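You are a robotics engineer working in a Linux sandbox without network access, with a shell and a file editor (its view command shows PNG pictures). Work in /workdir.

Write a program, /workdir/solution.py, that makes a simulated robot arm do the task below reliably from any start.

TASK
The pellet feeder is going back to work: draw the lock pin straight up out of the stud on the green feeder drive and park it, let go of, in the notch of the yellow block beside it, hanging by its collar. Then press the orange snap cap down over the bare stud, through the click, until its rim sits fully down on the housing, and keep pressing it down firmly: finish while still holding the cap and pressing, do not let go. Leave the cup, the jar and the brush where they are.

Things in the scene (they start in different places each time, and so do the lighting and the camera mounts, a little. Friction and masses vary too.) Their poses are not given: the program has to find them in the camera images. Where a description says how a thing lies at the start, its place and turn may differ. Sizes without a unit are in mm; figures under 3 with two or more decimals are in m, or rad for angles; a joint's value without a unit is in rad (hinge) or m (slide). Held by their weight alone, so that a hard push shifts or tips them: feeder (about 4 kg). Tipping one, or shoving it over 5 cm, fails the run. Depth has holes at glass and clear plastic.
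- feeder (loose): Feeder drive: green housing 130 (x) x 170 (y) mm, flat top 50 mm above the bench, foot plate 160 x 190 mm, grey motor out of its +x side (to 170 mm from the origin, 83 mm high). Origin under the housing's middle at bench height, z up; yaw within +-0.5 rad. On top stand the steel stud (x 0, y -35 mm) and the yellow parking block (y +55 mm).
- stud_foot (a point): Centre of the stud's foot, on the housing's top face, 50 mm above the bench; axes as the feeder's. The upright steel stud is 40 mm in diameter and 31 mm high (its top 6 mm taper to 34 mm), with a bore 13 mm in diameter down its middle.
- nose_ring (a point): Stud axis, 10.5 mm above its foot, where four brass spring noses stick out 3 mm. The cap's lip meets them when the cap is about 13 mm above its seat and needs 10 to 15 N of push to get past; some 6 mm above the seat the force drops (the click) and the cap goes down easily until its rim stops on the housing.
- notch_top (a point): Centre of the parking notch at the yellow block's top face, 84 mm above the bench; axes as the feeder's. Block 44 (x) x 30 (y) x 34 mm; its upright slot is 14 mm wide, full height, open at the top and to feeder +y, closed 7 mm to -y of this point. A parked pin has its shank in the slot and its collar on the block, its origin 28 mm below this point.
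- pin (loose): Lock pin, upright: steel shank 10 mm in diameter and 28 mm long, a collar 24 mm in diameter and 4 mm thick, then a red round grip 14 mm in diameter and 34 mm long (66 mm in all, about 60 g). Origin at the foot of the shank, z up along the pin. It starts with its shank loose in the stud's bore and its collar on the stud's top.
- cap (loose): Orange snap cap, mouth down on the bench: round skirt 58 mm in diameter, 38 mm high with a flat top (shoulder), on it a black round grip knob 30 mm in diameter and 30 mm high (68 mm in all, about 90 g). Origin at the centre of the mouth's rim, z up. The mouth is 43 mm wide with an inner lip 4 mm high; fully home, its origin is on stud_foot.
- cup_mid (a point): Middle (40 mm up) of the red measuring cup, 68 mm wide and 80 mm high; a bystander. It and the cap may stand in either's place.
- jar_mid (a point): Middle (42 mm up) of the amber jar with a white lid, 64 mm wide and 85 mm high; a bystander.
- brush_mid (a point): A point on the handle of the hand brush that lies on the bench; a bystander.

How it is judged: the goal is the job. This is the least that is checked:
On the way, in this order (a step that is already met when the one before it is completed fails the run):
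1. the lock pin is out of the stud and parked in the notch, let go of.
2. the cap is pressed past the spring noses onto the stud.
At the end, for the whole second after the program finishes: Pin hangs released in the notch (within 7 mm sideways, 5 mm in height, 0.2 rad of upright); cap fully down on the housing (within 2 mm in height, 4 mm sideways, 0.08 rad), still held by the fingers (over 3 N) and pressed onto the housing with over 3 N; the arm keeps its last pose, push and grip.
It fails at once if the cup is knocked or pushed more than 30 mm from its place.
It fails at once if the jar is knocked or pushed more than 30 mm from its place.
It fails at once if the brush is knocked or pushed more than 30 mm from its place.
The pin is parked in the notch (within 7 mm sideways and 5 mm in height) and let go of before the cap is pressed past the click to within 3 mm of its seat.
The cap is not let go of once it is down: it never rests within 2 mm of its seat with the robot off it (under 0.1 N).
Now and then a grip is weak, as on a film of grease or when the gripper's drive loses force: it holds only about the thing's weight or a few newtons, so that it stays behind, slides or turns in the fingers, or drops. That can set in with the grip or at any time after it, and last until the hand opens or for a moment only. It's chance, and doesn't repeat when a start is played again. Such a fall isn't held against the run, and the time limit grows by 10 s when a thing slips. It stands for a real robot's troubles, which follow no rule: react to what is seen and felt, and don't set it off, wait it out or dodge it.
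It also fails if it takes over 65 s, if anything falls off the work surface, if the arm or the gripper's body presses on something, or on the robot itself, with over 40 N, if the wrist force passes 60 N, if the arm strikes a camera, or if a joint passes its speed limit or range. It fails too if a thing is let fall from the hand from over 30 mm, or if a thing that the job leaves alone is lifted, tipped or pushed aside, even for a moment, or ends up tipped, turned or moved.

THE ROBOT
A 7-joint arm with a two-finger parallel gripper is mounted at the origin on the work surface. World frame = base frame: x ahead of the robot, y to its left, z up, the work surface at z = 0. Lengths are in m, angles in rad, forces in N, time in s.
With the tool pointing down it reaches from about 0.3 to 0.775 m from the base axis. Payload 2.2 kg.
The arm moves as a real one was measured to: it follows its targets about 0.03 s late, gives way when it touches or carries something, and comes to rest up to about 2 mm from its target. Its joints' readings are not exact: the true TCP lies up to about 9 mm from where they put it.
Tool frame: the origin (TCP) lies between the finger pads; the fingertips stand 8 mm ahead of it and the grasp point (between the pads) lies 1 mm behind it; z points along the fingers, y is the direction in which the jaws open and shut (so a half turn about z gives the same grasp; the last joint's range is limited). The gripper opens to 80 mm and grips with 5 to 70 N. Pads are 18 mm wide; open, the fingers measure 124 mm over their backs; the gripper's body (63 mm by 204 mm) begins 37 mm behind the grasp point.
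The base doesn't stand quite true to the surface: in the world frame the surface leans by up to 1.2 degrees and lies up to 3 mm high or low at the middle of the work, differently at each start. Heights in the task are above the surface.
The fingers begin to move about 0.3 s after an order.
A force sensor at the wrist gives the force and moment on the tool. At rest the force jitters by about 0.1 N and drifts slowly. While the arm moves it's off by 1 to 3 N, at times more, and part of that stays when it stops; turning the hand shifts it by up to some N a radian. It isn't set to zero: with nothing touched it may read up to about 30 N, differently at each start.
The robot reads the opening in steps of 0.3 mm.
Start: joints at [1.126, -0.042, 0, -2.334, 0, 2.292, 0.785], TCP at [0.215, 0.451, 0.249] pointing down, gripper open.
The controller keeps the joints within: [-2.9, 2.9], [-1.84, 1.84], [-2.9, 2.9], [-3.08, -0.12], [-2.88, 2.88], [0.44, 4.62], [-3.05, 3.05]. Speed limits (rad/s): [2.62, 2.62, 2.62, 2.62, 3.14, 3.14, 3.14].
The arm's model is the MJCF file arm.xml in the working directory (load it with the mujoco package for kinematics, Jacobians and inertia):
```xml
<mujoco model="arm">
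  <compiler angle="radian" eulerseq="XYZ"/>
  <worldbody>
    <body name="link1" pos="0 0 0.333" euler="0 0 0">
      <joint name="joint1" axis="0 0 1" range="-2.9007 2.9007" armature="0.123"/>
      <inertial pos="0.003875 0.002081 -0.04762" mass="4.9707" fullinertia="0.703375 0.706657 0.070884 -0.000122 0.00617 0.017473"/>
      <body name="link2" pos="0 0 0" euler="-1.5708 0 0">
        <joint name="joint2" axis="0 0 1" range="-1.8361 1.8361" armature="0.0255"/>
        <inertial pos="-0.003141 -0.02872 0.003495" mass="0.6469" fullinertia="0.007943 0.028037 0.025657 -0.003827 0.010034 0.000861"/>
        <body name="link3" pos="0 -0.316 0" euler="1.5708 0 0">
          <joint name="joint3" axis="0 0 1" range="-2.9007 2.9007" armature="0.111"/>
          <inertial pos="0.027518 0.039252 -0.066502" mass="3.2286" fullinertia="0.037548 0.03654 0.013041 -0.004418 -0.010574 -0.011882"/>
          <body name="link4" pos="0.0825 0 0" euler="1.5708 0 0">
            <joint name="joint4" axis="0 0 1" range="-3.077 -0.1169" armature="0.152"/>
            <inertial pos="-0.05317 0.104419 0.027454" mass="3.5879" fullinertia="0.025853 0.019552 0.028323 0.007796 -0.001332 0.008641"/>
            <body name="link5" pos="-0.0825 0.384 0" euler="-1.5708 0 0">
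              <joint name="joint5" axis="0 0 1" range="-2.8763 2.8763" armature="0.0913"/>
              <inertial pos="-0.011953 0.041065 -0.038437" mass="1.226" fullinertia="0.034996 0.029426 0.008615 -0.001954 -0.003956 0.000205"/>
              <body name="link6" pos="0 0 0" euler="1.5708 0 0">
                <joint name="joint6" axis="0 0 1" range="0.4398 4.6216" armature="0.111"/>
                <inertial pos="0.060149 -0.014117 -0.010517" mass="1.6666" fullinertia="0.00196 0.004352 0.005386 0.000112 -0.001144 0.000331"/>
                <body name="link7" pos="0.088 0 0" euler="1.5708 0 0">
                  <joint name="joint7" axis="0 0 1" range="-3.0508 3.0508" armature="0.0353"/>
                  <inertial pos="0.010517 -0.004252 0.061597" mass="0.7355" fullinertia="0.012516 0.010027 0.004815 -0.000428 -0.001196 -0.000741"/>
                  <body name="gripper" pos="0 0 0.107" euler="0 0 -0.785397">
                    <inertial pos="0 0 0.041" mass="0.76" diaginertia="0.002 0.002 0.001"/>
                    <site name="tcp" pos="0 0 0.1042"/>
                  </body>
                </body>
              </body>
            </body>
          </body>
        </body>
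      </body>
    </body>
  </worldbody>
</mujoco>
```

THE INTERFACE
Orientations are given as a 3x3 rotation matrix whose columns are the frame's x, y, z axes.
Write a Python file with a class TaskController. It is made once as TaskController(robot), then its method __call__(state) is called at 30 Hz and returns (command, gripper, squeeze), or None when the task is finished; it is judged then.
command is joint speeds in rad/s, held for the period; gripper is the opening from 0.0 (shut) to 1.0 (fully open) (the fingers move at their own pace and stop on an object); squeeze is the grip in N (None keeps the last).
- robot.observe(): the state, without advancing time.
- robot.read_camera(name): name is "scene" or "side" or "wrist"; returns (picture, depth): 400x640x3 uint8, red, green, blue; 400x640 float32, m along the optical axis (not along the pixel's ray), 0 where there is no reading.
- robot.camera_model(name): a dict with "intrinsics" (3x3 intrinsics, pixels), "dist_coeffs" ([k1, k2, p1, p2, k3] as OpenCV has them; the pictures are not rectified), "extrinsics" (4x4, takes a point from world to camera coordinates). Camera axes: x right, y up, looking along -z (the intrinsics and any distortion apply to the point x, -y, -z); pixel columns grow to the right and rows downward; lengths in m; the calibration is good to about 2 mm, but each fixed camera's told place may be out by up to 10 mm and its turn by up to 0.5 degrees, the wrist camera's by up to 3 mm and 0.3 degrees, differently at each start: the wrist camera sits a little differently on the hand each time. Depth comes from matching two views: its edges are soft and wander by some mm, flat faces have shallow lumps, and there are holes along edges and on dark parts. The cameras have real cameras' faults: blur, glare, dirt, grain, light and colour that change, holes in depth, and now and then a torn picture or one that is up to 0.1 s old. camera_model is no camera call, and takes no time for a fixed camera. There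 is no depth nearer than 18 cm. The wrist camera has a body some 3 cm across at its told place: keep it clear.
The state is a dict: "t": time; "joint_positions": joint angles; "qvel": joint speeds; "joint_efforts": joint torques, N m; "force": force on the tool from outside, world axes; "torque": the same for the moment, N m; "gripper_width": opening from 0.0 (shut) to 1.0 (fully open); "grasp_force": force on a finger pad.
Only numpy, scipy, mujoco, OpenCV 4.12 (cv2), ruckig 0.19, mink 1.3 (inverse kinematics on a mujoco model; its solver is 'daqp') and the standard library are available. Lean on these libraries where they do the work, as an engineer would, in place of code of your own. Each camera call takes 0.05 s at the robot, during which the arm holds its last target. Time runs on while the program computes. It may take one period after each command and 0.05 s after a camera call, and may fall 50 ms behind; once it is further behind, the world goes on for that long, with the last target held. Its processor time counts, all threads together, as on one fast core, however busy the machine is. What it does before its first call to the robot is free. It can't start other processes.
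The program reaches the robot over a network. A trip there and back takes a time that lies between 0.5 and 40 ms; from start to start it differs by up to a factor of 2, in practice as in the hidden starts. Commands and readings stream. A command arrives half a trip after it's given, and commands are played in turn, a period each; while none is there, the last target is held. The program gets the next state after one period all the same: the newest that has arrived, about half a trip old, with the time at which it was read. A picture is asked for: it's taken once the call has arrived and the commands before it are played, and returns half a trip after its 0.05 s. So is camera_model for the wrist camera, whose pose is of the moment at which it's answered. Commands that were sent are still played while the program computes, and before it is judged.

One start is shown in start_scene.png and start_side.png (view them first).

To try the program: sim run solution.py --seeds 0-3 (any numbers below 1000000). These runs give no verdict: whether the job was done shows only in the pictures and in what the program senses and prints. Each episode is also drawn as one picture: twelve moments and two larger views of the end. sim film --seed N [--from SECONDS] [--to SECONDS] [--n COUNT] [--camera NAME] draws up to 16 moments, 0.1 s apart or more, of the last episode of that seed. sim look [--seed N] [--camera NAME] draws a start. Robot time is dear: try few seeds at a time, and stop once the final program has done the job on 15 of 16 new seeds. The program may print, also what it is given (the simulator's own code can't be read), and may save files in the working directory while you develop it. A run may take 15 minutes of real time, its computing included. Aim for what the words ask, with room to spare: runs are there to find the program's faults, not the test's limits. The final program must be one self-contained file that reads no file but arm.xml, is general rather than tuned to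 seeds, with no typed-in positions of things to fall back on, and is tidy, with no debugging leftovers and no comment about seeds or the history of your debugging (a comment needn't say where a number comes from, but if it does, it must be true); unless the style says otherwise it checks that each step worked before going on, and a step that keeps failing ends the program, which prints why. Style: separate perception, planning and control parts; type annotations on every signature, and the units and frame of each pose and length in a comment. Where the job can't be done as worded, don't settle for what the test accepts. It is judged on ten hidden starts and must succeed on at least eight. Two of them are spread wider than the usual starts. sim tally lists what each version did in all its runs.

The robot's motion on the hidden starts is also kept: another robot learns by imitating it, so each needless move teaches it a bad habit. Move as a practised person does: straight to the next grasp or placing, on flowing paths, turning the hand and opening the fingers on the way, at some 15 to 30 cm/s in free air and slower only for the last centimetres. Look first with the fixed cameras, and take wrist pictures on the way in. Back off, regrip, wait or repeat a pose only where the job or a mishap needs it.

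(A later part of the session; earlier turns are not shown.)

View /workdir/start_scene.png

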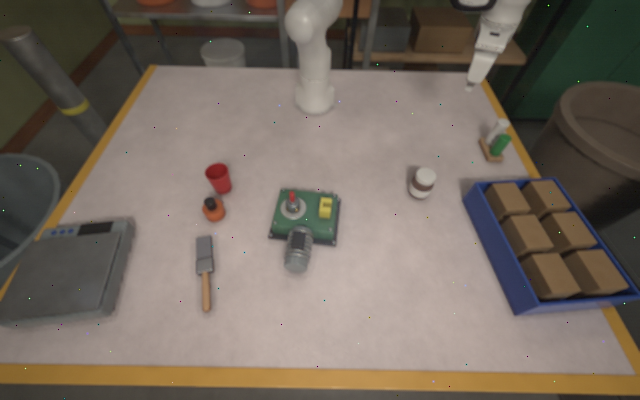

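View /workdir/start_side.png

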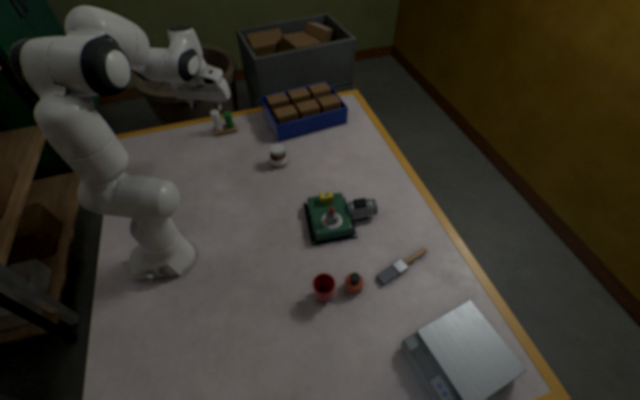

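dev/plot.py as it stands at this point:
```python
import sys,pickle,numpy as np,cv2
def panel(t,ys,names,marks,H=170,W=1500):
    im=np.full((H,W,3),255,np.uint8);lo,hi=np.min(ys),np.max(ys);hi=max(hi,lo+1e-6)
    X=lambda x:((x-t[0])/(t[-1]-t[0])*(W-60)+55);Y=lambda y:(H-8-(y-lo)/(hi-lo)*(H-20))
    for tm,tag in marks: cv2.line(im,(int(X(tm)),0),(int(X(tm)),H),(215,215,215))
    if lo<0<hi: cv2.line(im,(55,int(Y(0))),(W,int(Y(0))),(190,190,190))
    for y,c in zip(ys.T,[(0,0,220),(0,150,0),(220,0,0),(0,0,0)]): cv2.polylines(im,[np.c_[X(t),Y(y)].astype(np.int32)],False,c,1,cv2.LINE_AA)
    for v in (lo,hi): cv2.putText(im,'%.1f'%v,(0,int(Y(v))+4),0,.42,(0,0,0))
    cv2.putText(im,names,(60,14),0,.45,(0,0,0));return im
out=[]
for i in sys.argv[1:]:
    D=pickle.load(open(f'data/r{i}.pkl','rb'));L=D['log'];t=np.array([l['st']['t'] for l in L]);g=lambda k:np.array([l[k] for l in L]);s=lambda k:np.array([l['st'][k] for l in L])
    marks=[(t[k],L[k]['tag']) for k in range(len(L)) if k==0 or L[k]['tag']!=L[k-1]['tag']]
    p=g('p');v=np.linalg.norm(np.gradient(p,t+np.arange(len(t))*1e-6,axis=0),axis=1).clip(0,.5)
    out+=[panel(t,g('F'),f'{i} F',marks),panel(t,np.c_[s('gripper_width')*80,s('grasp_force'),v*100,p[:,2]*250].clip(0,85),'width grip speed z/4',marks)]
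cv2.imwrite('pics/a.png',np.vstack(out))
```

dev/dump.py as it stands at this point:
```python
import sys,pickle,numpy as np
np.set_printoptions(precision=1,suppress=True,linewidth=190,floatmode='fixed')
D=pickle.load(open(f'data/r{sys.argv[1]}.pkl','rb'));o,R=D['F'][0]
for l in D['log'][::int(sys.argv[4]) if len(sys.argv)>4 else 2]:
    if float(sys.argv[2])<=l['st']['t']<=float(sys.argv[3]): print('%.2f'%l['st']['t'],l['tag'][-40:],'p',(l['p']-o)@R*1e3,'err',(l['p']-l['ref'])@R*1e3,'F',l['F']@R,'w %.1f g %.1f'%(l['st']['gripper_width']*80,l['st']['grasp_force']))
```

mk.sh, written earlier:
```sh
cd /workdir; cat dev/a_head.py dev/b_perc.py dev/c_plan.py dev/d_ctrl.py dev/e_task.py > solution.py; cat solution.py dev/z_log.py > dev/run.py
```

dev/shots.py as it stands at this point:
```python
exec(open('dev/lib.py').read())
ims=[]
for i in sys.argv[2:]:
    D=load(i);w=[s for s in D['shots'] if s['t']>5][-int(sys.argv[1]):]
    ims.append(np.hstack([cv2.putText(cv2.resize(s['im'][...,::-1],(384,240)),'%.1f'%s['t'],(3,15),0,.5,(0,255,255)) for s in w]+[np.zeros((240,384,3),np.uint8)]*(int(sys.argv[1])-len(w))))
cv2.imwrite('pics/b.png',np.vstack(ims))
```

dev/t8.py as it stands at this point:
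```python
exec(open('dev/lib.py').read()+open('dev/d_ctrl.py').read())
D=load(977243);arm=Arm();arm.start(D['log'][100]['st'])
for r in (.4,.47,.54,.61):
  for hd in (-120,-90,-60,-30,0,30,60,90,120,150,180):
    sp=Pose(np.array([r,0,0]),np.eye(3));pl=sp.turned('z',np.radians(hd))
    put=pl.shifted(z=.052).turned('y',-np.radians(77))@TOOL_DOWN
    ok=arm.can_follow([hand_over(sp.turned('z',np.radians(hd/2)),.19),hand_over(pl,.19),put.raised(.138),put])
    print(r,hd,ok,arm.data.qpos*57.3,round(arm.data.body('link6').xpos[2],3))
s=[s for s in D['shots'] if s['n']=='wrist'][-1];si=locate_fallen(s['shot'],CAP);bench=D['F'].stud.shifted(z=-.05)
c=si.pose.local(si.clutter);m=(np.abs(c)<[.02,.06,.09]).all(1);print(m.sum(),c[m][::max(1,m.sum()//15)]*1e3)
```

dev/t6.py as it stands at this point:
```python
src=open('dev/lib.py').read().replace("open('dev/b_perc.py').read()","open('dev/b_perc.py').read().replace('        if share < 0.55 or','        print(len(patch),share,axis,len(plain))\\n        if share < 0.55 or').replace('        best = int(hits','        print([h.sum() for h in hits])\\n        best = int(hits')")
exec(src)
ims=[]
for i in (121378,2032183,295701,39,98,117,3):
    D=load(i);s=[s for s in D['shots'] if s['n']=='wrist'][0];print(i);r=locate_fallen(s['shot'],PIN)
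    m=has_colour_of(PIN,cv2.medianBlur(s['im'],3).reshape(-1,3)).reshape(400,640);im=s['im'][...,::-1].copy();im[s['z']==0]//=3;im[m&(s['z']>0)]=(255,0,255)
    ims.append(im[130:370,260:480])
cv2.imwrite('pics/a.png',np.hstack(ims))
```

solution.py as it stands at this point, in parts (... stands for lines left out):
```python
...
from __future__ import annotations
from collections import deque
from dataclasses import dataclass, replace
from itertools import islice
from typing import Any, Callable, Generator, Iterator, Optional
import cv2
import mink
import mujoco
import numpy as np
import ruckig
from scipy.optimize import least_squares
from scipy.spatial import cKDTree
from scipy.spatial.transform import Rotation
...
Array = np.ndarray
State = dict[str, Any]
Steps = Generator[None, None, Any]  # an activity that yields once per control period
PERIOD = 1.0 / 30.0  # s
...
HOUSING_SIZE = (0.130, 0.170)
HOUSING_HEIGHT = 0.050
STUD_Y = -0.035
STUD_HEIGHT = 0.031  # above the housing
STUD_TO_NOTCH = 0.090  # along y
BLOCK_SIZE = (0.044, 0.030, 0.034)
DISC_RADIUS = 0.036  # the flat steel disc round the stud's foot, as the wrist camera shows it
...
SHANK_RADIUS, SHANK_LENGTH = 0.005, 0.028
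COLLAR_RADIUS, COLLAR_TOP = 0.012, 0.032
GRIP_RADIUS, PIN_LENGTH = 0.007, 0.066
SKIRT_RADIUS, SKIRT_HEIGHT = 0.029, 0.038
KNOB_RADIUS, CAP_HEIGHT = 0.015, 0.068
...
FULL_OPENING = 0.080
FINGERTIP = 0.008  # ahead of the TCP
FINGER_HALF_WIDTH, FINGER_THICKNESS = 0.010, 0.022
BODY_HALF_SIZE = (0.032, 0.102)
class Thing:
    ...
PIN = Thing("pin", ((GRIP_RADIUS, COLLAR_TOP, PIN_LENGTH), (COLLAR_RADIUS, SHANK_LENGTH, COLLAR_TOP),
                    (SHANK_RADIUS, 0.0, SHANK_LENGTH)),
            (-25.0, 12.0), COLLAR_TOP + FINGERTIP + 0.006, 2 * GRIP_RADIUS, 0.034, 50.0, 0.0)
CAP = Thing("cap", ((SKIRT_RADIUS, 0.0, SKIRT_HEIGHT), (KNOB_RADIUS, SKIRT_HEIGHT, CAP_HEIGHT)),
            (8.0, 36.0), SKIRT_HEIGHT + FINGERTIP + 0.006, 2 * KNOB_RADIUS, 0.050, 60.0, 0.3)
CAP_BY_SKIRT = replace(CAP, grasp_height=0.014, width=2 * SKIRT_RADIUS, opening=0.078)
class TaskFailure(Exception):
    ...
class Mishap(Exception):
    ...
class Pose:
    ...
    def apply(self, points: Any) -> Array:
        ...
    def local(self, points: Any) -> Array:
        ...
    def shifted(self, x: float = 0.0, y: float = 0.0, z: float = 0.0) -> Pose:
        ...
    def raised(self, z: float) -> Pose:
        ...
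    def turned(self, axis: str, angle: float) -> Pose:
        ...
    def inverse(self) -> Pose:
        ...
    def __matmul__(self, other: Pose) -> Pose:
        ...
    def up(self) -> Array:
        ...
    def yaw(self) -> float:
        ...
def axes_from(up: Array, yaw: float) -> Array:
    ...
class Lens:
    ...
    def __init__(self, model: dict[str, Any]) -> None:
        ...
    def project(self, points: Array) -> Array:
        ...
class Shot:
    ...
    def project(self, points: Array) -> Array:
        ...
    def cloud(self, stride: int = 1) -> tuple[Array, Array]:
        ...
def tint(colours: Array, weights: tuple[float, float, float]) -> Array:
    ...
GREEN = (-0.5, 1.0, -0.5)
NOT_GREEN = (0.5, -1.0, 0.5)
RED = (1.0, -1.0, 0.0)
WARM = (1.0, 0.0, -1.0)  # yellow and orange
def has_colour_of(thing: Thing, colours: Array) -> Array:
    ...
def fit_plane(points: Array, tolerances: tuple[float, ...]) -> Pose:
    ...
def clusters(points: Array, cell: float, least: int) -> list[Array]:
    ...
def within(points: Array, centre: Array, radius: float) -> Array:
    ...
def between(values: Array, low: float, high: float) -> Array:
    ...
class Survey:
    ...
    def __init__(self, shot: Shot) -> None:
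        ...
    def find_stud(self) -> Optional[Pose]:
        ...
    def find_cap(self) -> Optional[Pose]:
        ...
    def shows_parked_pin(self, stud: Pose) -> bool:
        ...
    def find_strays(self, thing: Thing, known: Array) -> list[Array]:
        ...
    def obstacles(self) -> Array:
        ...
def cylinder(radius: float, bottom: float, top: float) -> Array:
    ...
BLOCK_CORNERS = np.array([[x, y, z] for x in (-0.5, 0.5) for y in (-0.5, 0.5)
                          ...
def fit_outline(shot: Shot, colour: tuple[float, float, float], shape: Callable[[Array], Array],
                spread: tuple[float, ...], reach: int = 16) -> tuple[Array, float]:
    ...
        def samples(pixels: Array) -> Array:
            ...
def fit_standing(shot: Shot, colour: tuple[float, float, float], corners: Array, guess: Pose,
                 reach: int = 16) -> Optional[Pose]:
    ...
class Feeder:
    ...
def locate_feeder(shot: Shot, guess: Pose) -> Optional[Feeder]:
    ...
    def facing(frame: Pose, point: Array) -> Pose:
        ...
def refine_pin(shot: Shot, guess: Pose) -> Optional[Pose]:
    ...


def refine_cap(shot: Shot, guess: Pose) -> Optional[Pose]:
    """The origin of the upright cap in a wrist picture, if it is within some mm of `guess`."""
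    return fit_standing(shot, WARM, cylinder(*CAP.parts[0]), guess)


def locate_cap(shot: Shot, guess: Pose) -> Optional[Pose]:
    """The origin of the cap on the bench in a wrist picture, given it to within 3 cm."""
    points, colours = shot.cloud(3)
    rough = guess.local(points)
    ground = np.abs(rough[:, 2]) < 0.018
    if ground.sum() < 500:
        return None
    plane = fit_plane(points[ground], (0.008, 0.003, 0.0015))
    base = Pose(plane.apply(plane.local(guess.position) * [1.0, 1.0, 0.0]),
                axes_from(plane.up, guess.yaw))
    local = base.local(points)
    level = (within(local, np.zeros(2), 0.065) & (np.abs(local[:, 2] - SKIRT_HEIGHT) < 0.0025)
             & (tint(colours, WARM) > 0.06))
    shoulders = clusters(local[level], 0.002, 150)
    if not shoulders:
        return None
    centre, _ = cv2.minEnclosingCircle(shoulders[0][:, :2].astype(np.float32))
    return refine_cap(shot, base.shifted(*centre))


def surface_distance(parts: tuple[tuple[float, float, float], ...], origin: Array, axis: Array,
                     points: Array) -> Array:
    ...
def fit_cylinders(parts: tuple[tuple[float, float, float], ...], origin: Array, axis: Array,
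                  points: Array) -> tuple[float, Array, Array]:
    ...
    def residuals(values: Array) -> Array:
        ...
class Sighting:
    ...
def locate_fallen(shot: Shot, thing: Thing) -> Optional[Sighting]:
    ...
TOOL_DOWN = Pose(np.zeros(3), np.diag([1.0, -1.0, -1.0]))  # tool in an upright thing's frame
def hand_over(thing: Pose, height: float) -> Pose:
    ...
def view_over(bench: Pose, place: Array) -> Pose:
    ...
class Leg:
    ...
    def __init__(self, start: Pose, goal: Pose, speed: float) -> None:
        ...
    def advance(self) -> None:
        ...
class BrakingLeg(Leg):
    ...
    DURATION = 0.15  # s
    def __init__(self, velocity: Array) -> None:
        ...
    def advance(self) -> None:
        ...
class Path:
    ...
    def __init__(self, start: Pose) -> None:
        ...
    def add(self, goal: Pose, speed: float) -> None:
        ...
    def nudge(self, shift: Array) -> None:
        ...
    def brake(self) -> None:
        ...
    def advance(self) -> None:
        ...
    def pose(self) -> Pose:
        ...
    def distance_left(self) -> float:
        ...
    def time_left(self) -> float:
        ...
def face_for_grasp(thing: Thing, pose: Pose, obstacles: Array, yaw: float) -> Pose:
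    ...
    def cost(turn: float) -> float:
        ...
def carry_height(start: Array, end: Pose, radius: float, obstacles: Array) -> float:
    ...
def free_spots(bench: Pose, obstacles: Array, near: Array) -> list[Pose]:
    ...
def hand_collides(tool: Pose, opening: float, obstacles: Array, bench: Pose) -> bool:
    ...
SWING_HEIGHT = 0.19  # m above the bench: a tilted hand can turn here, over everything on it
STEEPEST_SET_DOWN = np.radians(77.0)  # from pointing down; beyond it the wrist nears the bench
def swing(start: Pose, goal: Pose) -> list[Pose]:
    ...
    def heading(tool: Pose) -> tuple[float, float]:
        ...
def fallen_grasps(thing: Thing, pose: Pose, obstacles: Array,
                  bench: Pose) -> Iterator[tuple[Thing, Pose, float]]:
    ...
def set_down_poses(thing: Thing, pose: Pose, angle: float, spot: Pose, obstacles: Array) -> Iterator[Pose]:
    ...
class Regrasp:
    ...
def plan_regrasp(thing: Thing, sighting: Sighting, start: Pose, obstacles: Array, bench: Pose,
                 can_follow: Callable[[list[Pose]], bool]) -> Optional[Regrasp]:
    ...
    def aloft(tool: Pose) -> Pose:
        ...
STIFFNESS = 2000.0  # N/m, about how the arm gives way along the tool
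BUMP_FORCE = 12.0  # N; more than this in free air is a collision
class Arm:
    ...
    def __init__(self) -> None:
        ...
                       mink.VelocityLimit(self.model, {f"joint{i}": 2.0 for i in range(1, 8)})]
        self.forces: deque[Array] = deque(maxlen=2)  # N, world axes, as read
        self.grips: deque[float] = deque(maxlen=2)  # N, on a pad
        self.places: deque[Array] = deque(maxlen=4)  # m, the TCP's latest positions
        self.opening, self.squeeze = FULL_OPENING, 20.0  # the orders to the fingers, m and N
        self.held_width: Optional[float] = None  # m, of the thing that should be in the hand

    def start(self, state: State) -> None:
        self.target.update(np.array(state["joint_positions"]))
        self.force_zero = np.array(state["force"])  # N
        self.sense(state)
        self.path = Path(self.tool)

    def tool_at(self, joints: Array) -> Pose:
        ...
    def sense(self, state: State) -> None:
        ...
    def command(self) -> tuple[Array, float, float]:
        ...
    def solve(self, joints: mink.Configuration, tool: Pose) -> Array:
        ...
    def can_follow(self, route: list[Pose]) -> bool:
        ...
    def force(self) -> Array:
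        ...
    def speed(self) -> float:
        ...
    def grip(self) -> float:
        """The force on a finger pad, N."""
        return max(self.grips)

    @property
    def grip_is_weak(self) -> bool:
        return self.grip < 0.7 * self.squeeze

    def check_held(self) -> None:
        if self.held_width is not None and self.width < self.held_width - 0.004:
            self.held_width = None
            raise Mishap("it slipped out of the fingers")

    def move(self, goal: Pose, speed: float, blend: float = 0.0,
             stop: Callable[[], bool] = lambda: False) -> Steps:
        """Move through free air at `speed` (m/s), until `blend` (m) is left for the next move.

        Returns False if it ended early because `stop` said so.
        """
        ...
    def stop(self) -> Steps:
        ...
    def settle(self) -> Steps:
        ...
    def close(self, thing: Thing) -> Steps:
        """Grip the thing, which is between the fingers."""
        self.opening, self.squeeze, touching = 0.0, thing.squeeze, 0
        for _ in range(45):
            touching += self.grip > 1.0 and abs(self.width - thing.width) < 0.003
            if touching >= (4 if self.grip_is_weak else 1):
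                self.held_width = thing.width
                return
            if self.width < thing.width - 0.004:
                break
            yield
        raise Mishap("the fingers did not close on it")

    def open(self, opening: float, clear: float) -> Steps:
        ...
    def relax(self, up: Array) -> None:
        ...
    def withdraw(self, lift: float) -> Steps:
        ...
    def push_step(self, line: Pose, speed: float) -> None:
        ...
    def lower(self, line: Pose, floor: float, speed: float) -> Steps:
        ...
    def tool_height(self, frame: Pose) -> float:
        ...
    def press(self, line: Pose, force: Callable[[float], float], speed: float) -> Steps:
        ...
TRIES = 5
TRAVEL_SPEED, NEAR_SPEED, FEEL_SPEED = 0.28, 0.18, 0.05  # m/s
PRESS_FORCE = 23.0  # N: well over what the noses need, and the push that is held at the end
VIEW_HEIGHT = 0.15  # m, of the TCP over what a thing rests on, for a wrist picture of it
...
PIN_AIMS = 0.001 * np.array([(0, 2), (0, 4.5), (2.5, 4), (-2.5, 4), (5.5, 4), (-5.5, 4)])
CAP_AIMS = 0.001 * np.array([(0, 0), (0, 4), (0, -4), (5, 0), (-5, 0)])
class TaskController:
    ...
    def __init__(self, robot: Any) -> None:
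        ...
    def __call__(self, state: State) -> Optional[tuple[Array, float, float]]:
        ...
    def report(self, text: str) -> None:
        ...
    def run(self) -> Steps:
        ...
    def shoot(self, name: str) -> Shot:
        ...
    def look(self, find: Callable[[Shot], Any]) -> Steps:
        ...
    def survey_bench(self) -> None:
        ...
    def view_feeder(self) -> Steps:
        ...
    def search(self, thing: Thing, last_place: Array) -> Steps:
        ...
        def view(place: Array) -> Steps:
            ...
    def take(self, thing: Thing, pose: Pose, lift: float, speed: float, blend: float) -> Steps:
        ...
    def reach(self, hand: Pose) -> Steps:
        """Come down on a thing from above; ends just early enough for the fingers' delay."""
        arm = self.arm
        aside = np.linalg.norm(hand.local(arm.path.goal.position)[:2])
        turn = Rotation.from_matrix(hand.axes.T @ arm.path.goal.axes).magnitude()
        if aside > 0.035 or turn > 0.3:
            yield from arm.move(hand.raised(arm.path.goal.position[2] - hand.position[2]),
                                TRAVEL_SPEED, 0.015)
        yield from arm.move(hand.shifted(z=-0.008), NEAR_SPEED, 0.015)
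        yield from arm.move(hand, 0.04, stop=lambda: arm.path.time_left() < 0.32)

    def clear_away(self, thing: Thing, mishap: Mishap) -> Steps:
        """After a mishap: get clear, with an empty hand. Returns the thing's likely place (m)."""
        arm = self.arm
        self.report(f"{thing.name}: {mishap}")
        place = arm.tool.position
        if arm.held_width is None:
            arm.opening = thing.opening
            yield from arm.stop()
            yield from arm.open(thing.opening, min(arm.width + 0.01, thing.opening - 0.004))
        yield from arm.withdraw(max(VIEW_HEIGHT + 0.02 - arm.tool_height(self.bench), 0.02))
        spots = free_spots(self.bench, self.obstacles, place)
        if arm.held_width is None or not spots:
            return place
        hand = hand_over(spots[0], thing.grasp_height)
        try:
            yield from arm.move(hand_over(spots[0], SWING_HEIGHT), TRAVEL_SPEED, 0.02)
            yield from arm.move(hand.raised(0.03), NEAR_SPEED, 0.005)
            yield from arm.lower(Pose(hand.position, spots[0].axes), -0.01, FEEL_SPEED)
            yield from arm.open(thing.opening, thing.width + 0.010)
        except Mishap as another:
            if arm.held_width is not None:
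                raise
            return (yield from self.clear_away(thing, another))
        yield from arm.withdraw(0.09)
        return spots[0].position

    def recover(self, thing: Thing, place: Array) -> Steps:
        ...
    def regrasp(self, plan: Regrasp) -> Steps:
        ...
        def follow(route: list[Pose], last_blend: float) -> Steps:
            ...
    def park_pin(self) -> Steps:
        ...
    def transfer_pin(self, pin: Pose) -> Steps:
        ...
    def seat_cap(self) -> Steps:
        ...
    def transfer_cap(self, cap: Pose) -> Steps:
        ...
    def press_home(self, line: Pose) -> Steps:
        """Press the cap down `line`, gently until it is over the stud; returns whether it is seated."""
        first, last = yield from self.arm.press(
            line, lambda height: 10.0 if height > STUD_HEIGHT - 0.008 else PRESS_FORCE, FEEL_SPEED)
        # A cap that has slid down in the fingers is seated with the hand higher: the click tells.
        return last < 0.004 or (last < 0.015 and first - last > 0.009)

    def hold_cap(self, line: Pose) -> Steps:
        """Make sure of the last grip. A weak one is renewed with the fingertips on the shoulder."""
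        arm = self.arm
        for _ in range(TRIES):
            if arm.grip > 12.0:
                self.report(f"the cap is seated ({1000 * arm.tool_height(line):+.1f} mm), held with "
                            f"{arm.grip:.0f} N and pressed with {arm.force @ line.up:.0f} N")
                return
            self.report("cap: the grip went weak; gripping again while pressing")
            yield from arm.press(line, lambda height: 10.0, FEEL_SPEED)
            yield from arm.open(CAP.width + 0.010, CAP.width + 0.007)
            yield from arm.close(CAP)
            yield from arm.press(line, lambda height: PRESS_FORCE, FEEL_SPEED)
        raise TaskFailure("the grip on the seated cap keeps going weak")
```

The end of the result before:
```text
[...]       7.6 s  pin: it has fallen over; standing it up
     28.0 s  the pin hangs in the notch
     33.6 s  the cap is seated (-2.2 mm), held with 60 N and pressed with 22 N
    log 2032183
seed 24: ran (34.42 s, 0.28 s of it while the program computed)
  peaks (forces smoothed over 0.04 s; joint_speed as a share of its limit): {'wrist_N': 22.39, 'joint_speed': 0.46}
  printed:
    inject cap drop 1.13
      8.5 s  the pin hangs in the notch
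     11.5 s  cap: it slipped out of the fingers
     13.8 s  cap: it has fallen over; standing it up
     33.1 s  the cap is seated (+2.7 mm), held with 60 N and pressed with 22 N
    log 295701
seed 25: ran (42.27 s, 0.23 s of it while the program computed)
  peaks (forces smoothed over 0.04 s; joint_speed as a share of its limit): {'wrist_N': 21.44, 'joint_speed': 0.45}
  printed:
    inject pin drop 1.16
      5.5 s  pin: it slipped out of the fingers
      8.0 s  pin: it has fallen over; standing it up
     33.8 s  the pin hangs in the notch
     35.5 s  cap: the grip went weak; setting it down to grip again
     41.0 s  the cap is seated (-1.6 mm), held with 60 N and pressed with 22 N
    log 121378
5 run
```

```bash
cd /workdir; python dev/plot.py 295701 977243 121378; python dev/dump.py 295701 31.6 34 3; ls -t pics | head -5; cat > dev/t9.py <<'E'
exec(open('dev/lib.py').read())
for i in (295701,977243,1691498):
    D=load(i);s=[s for s in D['shots'] if s['n']=='wrist'][-1];si=locate_fallen(s['shot'],CAP);b=D['F'].stud.shifted(z=-.05)
    c=locate_cap(s['shot'],Pose(si.pose.position,b.axes));print(si.pose.position*1e3,si.pose.up*100,c and c.position*1e3,b.local(si.pose.position)*1e3)
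E
python dev/t9.py
```

View /workdir/pics/a.png

```text
31.61 seat_cap/transfer_cap/press_home/press p [-0.4  0.6 99.1] err [-0.5  0.9  3.6] F [0.5 1.3 0.6] w 28.7 g 60.0
31.71 seat_cap/transfer_cap/press_home/press p [-0.5 -0.0 93.5] err [-0.7  0.1  3.0] F [-0.9 -0.0 -0.5] w 28.7 g 60.0
31.81 seat_cap/transfer_cap/press_home/press p [ 0.1 -0.2 88.2] err [-0.3 -0.1  2.7] F [-0.3 -0.4 -0.2] w 28.7 g 60.0
31.91 seat_cap/transfer_cap/press_home/press p [ 0.1 -0.2 83.4] err [-0.3 -0.1  2.9] F [-0.1  0.1 -0.2] w 28.7 g 60.0
32.01 seat_cap/transfer_cap/press_home/press p [ 0.1 -0.2 78.6] err [-0.3 -0.2  3.1] F [ 0.3 -0.5  0.1] w 28.7 g 60.0
32.11 seat_cap/transfer_cap/press_home/press p [ 0.1 -0.3 73.5] err [-0.4 -0.3  3.0] F [-0.5 -0.2 -0.2] w 28.7 g 60.0
32.21 seat_cap/transfer_cap/press_home/press p [-0.0 -1.0 68.8] err [-0.4 -1.0  3.2] F [-1.4 -3.3  5.0] w 28.7 g 60.0
32.31 seat_cap/transfer_cap/press_home/press p [ 0.5 -1.5 67.6] err [ 0.2 -1.4  5.7] F [-2.7 -2.7  9.4] w 28.7 g 60.0
32.41 seat_cap/transfer_cap/press_home/press p [ 0.5 -1.4 66.4] err [ 0.5 -1.0  7.4] F [-3.2 -2.3 12.3] w 28.7 g 60.0
32.51 seat_cap/transfer_cap/press_home/press p [ 0.4 -1.4 64.1] err [ 0.4 -0.9  7.9] F [-2.1 -1.6  8.1] w 28.7 g 60.0
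32.61 seat_cap/transfer_cap/press_home/press p [-0.3 -0.7 55.6] err [-0.2 -0.4  3.8] F [-2.0 -0.7 10.6] w 28.7 g 60.0
32.71 seat_cap/transfer_cap/press_home/press p [ 1.4 -0.1 55.2] err [1.5 0.2 6.0] F [-1.7 -0.9 11.1] w 28.7 g 59.9
32.81 seat_cap/transfer_cap/press_home/press p [ 1.4 -0.2 55.0] err [1.5 0.3 8.1] F [-3.1 -2.1 15.7] w 28.7 g 59.9
32.91 seat_cap/transfer_cap/press_home/press p [ 1.4 -0.2 55.0] err [1.9 0.4 9.2] F [-4.1 -2.2 19.4] w 28.7 g 59.9
33.01 seat_cap/transfer_cap/press_home/press p [ 1.3 -0.2 54.9] err [2.3 0.6 9.9] F [-4.5 -2.0 20.9] w 28.7 g 59.9
33.11  p [ 1.3 -0.2 54.9] err [ 2.5  0.7 10.1] F [-4.5 -1.9 22.0] w 28.7 g 59.9
a.png
film_40_25.png
film_40_24.png
film_40_23.png
film_40_21.png
[400.3  -2.6  -7.4] [  0.6  -1.3 100. ] [401.4  -2.3  -7.5] [-115.3 -166.8   -0.8]
[ 454.9 -119.    -0.2] [ 3.1  0.8 99.9] [ 455.8 -119.4   -0.1] [ -95.6 -218.8   -2.5]
[ 372.4 -148.7   -2.6] [  1.8   1.3 100. ] [ 373.5 -149.2   -2.8] [ -63.8 -188.2   -0.6]
```

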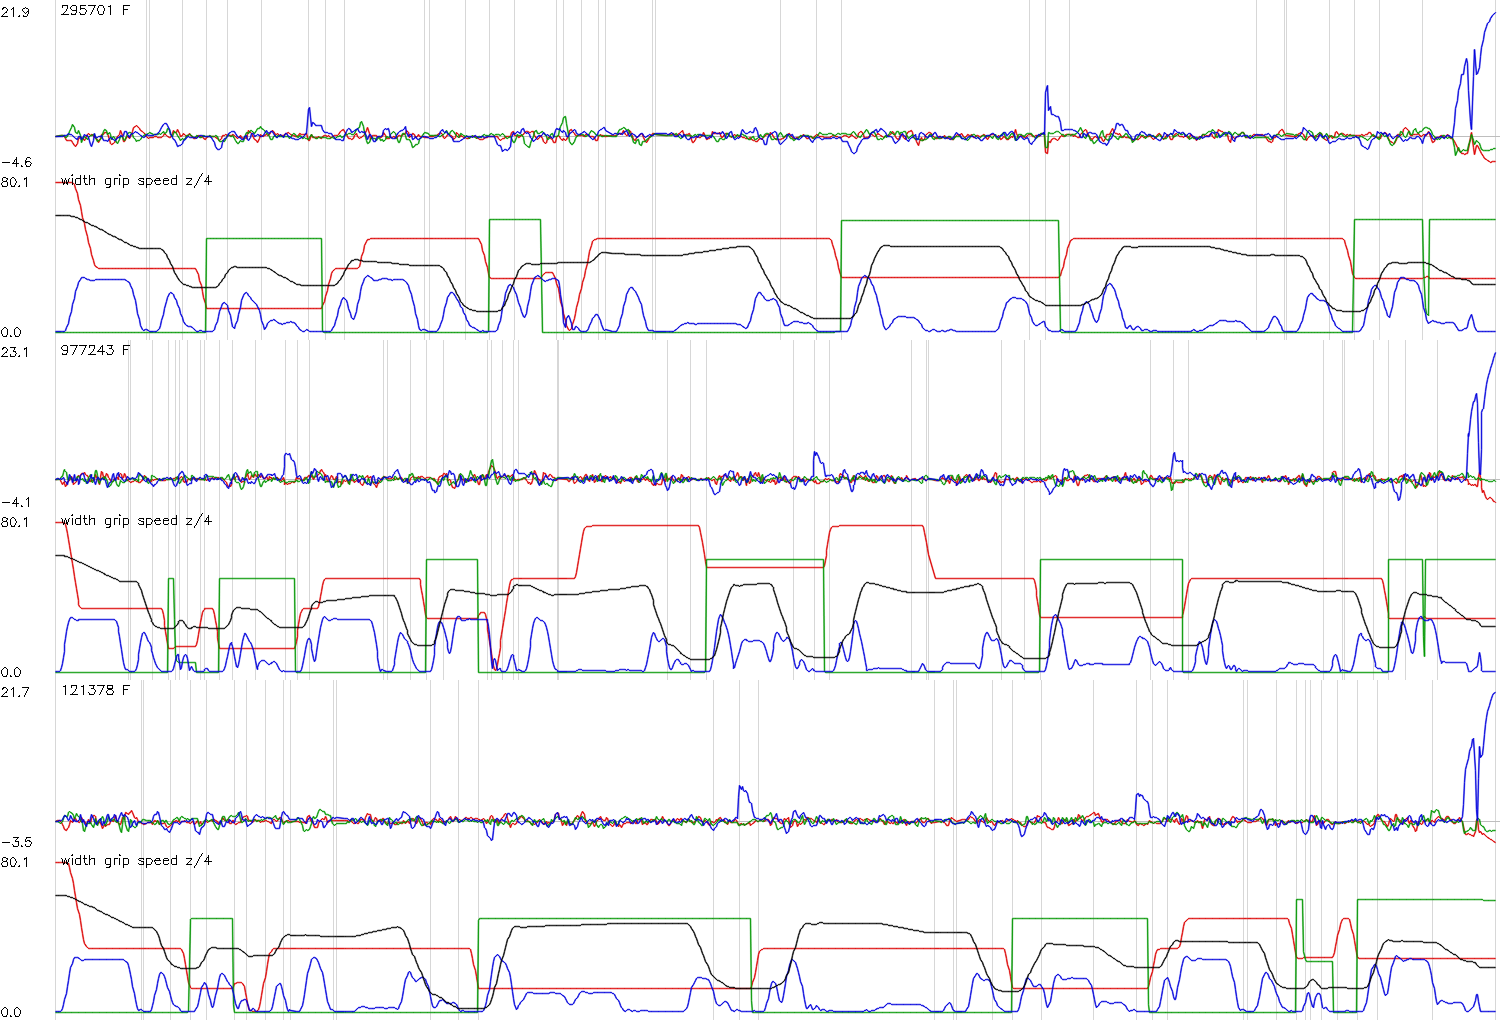

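```bash
cd /workdir; python - <<'E'
s=open('dev/d_ctrl.py').read()
s=s.replace('''
    def start(self''','''        self.may_have_slid = False  # the grip has been weak since the fingers closed

    def start(self''')
s=s.replace('''    def check_held(self) -> None:
        if self.held_width is not None and self.width < self.held_width - 0.004:
''','''    def check_held(self) -> None:
        if self.held_width is None:
            return
        self.may_have_slid |= self.grips[-1] < 0.7 * self.squeeze
        if self.width < self.held_width - 0.004:
''')
s=s.replace("self.held_width = thing.width\n","self.held_width, self.may_have_slid = thing.width, False\n")
open('dev/d_ctrl.py','w').write(s)
s=open('dev/b_perc.py').read()
s=s.replace('''def locate_cap(''','''def shows_cap_on(shot: Shot, stud: Pose) -> bool:
    """Whether a wrist picture from the pressing pose shows the cap's skirt round the stud's foot."""
    shift, share = fit_outline(shot, WARM, lambda u: stud.shifted(*u).apply(cylinder(*CAP.parts[0])),
                               (0.01, 0.01), 30)
    return share > 0.3 and float(np.linalg.norm(shift)) < 0.006


def locate_cap(''')
open('dev/b_perc.py','w').write(s)
s=open('dev/e_task.py').read()
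a=s.index("        first, last = yield from self.arm.press(");b=s.index("    def hold_cap")
s=s[:a]+'''        arm = self.arm

        def force(height: float) -> float:
            # A cap that has slid down in the fingers meets the noses with the hand higher.
            return PRESS_FORCE if height < STUD_HEIGHT + (0.003 if arm.may_have_slid else -0.008) else 10.0

        first, last = yield from arm.press(line, force, FEEL_SPEED)
        if last < 0.004:
            return True
        clicked = last < STUD_HEIGHT - 0.008 and first - last > 0.009
        return clicked and any(shows_cap_on(self.shoot("wrist"), self.feeder.stud) for _ in range(2))

'''+s[b:]
open('dev/e_task.py','w').write(s)
E
cat > dev/y_tilt.py <<'E'

_TC0=TaskController
class TaskController(_TC0):
    """dev only: takes the cap askew or high, as if it had turned or slid in the fingers"""
    def __init__(s,r):
        super().__init__(r);s._k=CASES[int(abs(s.arm.forces[0][0])*1e5)];s._n=0;print('case',s._k)
    def take(s,thing,pose,lift,speed,blend):
        nm,tilt,dx,dz=s._k
        if thing.name!=nm or s._n: return (yield from super().take(thing,pose,lift,speed,blend))
        s._n=1;h=thing.grasp_height
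        r=yield from super().take(thing,pose.shifted(dx,0,h+dz).turned('y',tilt).shifted(z=-h),lift-dz,speed,blend)
        s.arm.may_have_slid=True
        return r
    def hold_cap(s,line):
        yield from super().hold_cap(line)
        sh=s.shoot('wrist');st=s.feeder.stud
        print(fit_outline(sh, WARM, lambda u: st.shifted(*u).apply(cylinder(*CAP.parts[0])),(0.01, 0.01), 30))
E
sh dev/mk.sh; (cat solution.py; echo "CASES={1691498:('cap',.1,0,0),977243:('cap',-.15,0,.004),2032183:('cap',0,0,.013),295701:('pin',.1,0,.004),121378:('cap',0,.007,0)}"; cat dev/y_tilt.py dev/z_log.py) > dev/inj.py; sim run dev/inj.py --seeds 20,21,23,24,25 | grep -v drawn;python dev/plot.py 1691498 977243 2032183 295701 121378; python dev/shots.py 1 1691498 977243 2032183 295701 121378; python -c "
import cv2,numpy as np
b=cv2.imread('pics/b.png');cv2.imwrite('pics/b.png',np.hstack(np.split(b,5)))"
```

View /workdir/pics/b.png

View /workdir/pics/a.png

```text
seed 20: ran (15.31 s)
  peaks (forces smoothed over 0.04 s; joint_speed as a share of its limit): {'wrist_N': 21.61, 'joint_speed': 0.43}
  printed:
    case ('cap', 0.1, 0, 0)
      8.6 s  the pin hangs in the notch
     13.9 s  the cap is seated (+0.0 mm), held with 60 N and pressed with 22 N
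    (array([0.00017574, 0.00070727]), 0.7391304347826086)
    log 1691498
seed 21: ran (19.72 s)
  peaks (forces smoothed over 0.04 s; joint_speed as a share of its limit): {'wrist_N': 24.25, 'joint_speed': 0.32}
  printed:
    case ('cap', -0.15, 0, 0.004)
      9.9 s  the pin hangs in the notch
     15.2 s  cap: it stopped short of its seat
     16.2 s  cap: it stopped short of its seat
     18.3 s  the cap is seated (+5.4 mm), held with 60 N and pressed with 22 N
    (array([-0.00302889,  0.00047428]), 0.5671641791044776)
    log 977243
seed 23: ran (15.87 s)
  peaks (forces smoothed over 0.04 s; joint_speed as a share of its limit): {'wrist_N': 22.37, 'joint_speed': 0.36}
  printed:
    case ('cap', 0, 0, 0.013)
      9.2 s  the pin hangs in the notch
     14.4 s  the cap is seated (+9.9 mm), held with 60 N and pressed with 22 N
    (array([-0.0003101 ,  0.00037898]), 0.6578947368421053)
    log 2032183
seed 24: ran (14.54 s)
  peaks (forces smoothed over 0.04 s; joint_speed as a share of its limit): {'wrist_N': 21.8, 'joint_speed': 0.22}
  printed:
    case ('pin', 0.1, 0, 0.004)
      8.1 s  the pin hangs in the notch
     13.2 s  the cap is seated (-1.7 mm), held with 60 N and pressed with 22 N
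    (array([-0.0003754 ,  0.00226878]), 0.7313432835820896)
    log 295701
seed 25: ran (19.31 s)
  peaks (forces smoothed over 0.04 s; joint_speed as a share of its limit): {'wrist_N': 20.92, 'joint_speed': 0.23}
  printed:
    case ('cap', 0, 0.007, 0)
      8.9 s  the pin hangs in the notch
     10.6 s  cap: the grip went weak; setting it down to grip again
     12.4 s  cap: the grip went weak; setting it down to grip again
     17.9 s  the cap is seated (-0.6 mm), held with 60 N and pressed with 22 N
    (array([-0.00293428,  0.00077268]), 0.7704918032786885)
    log 121378
5 run
```

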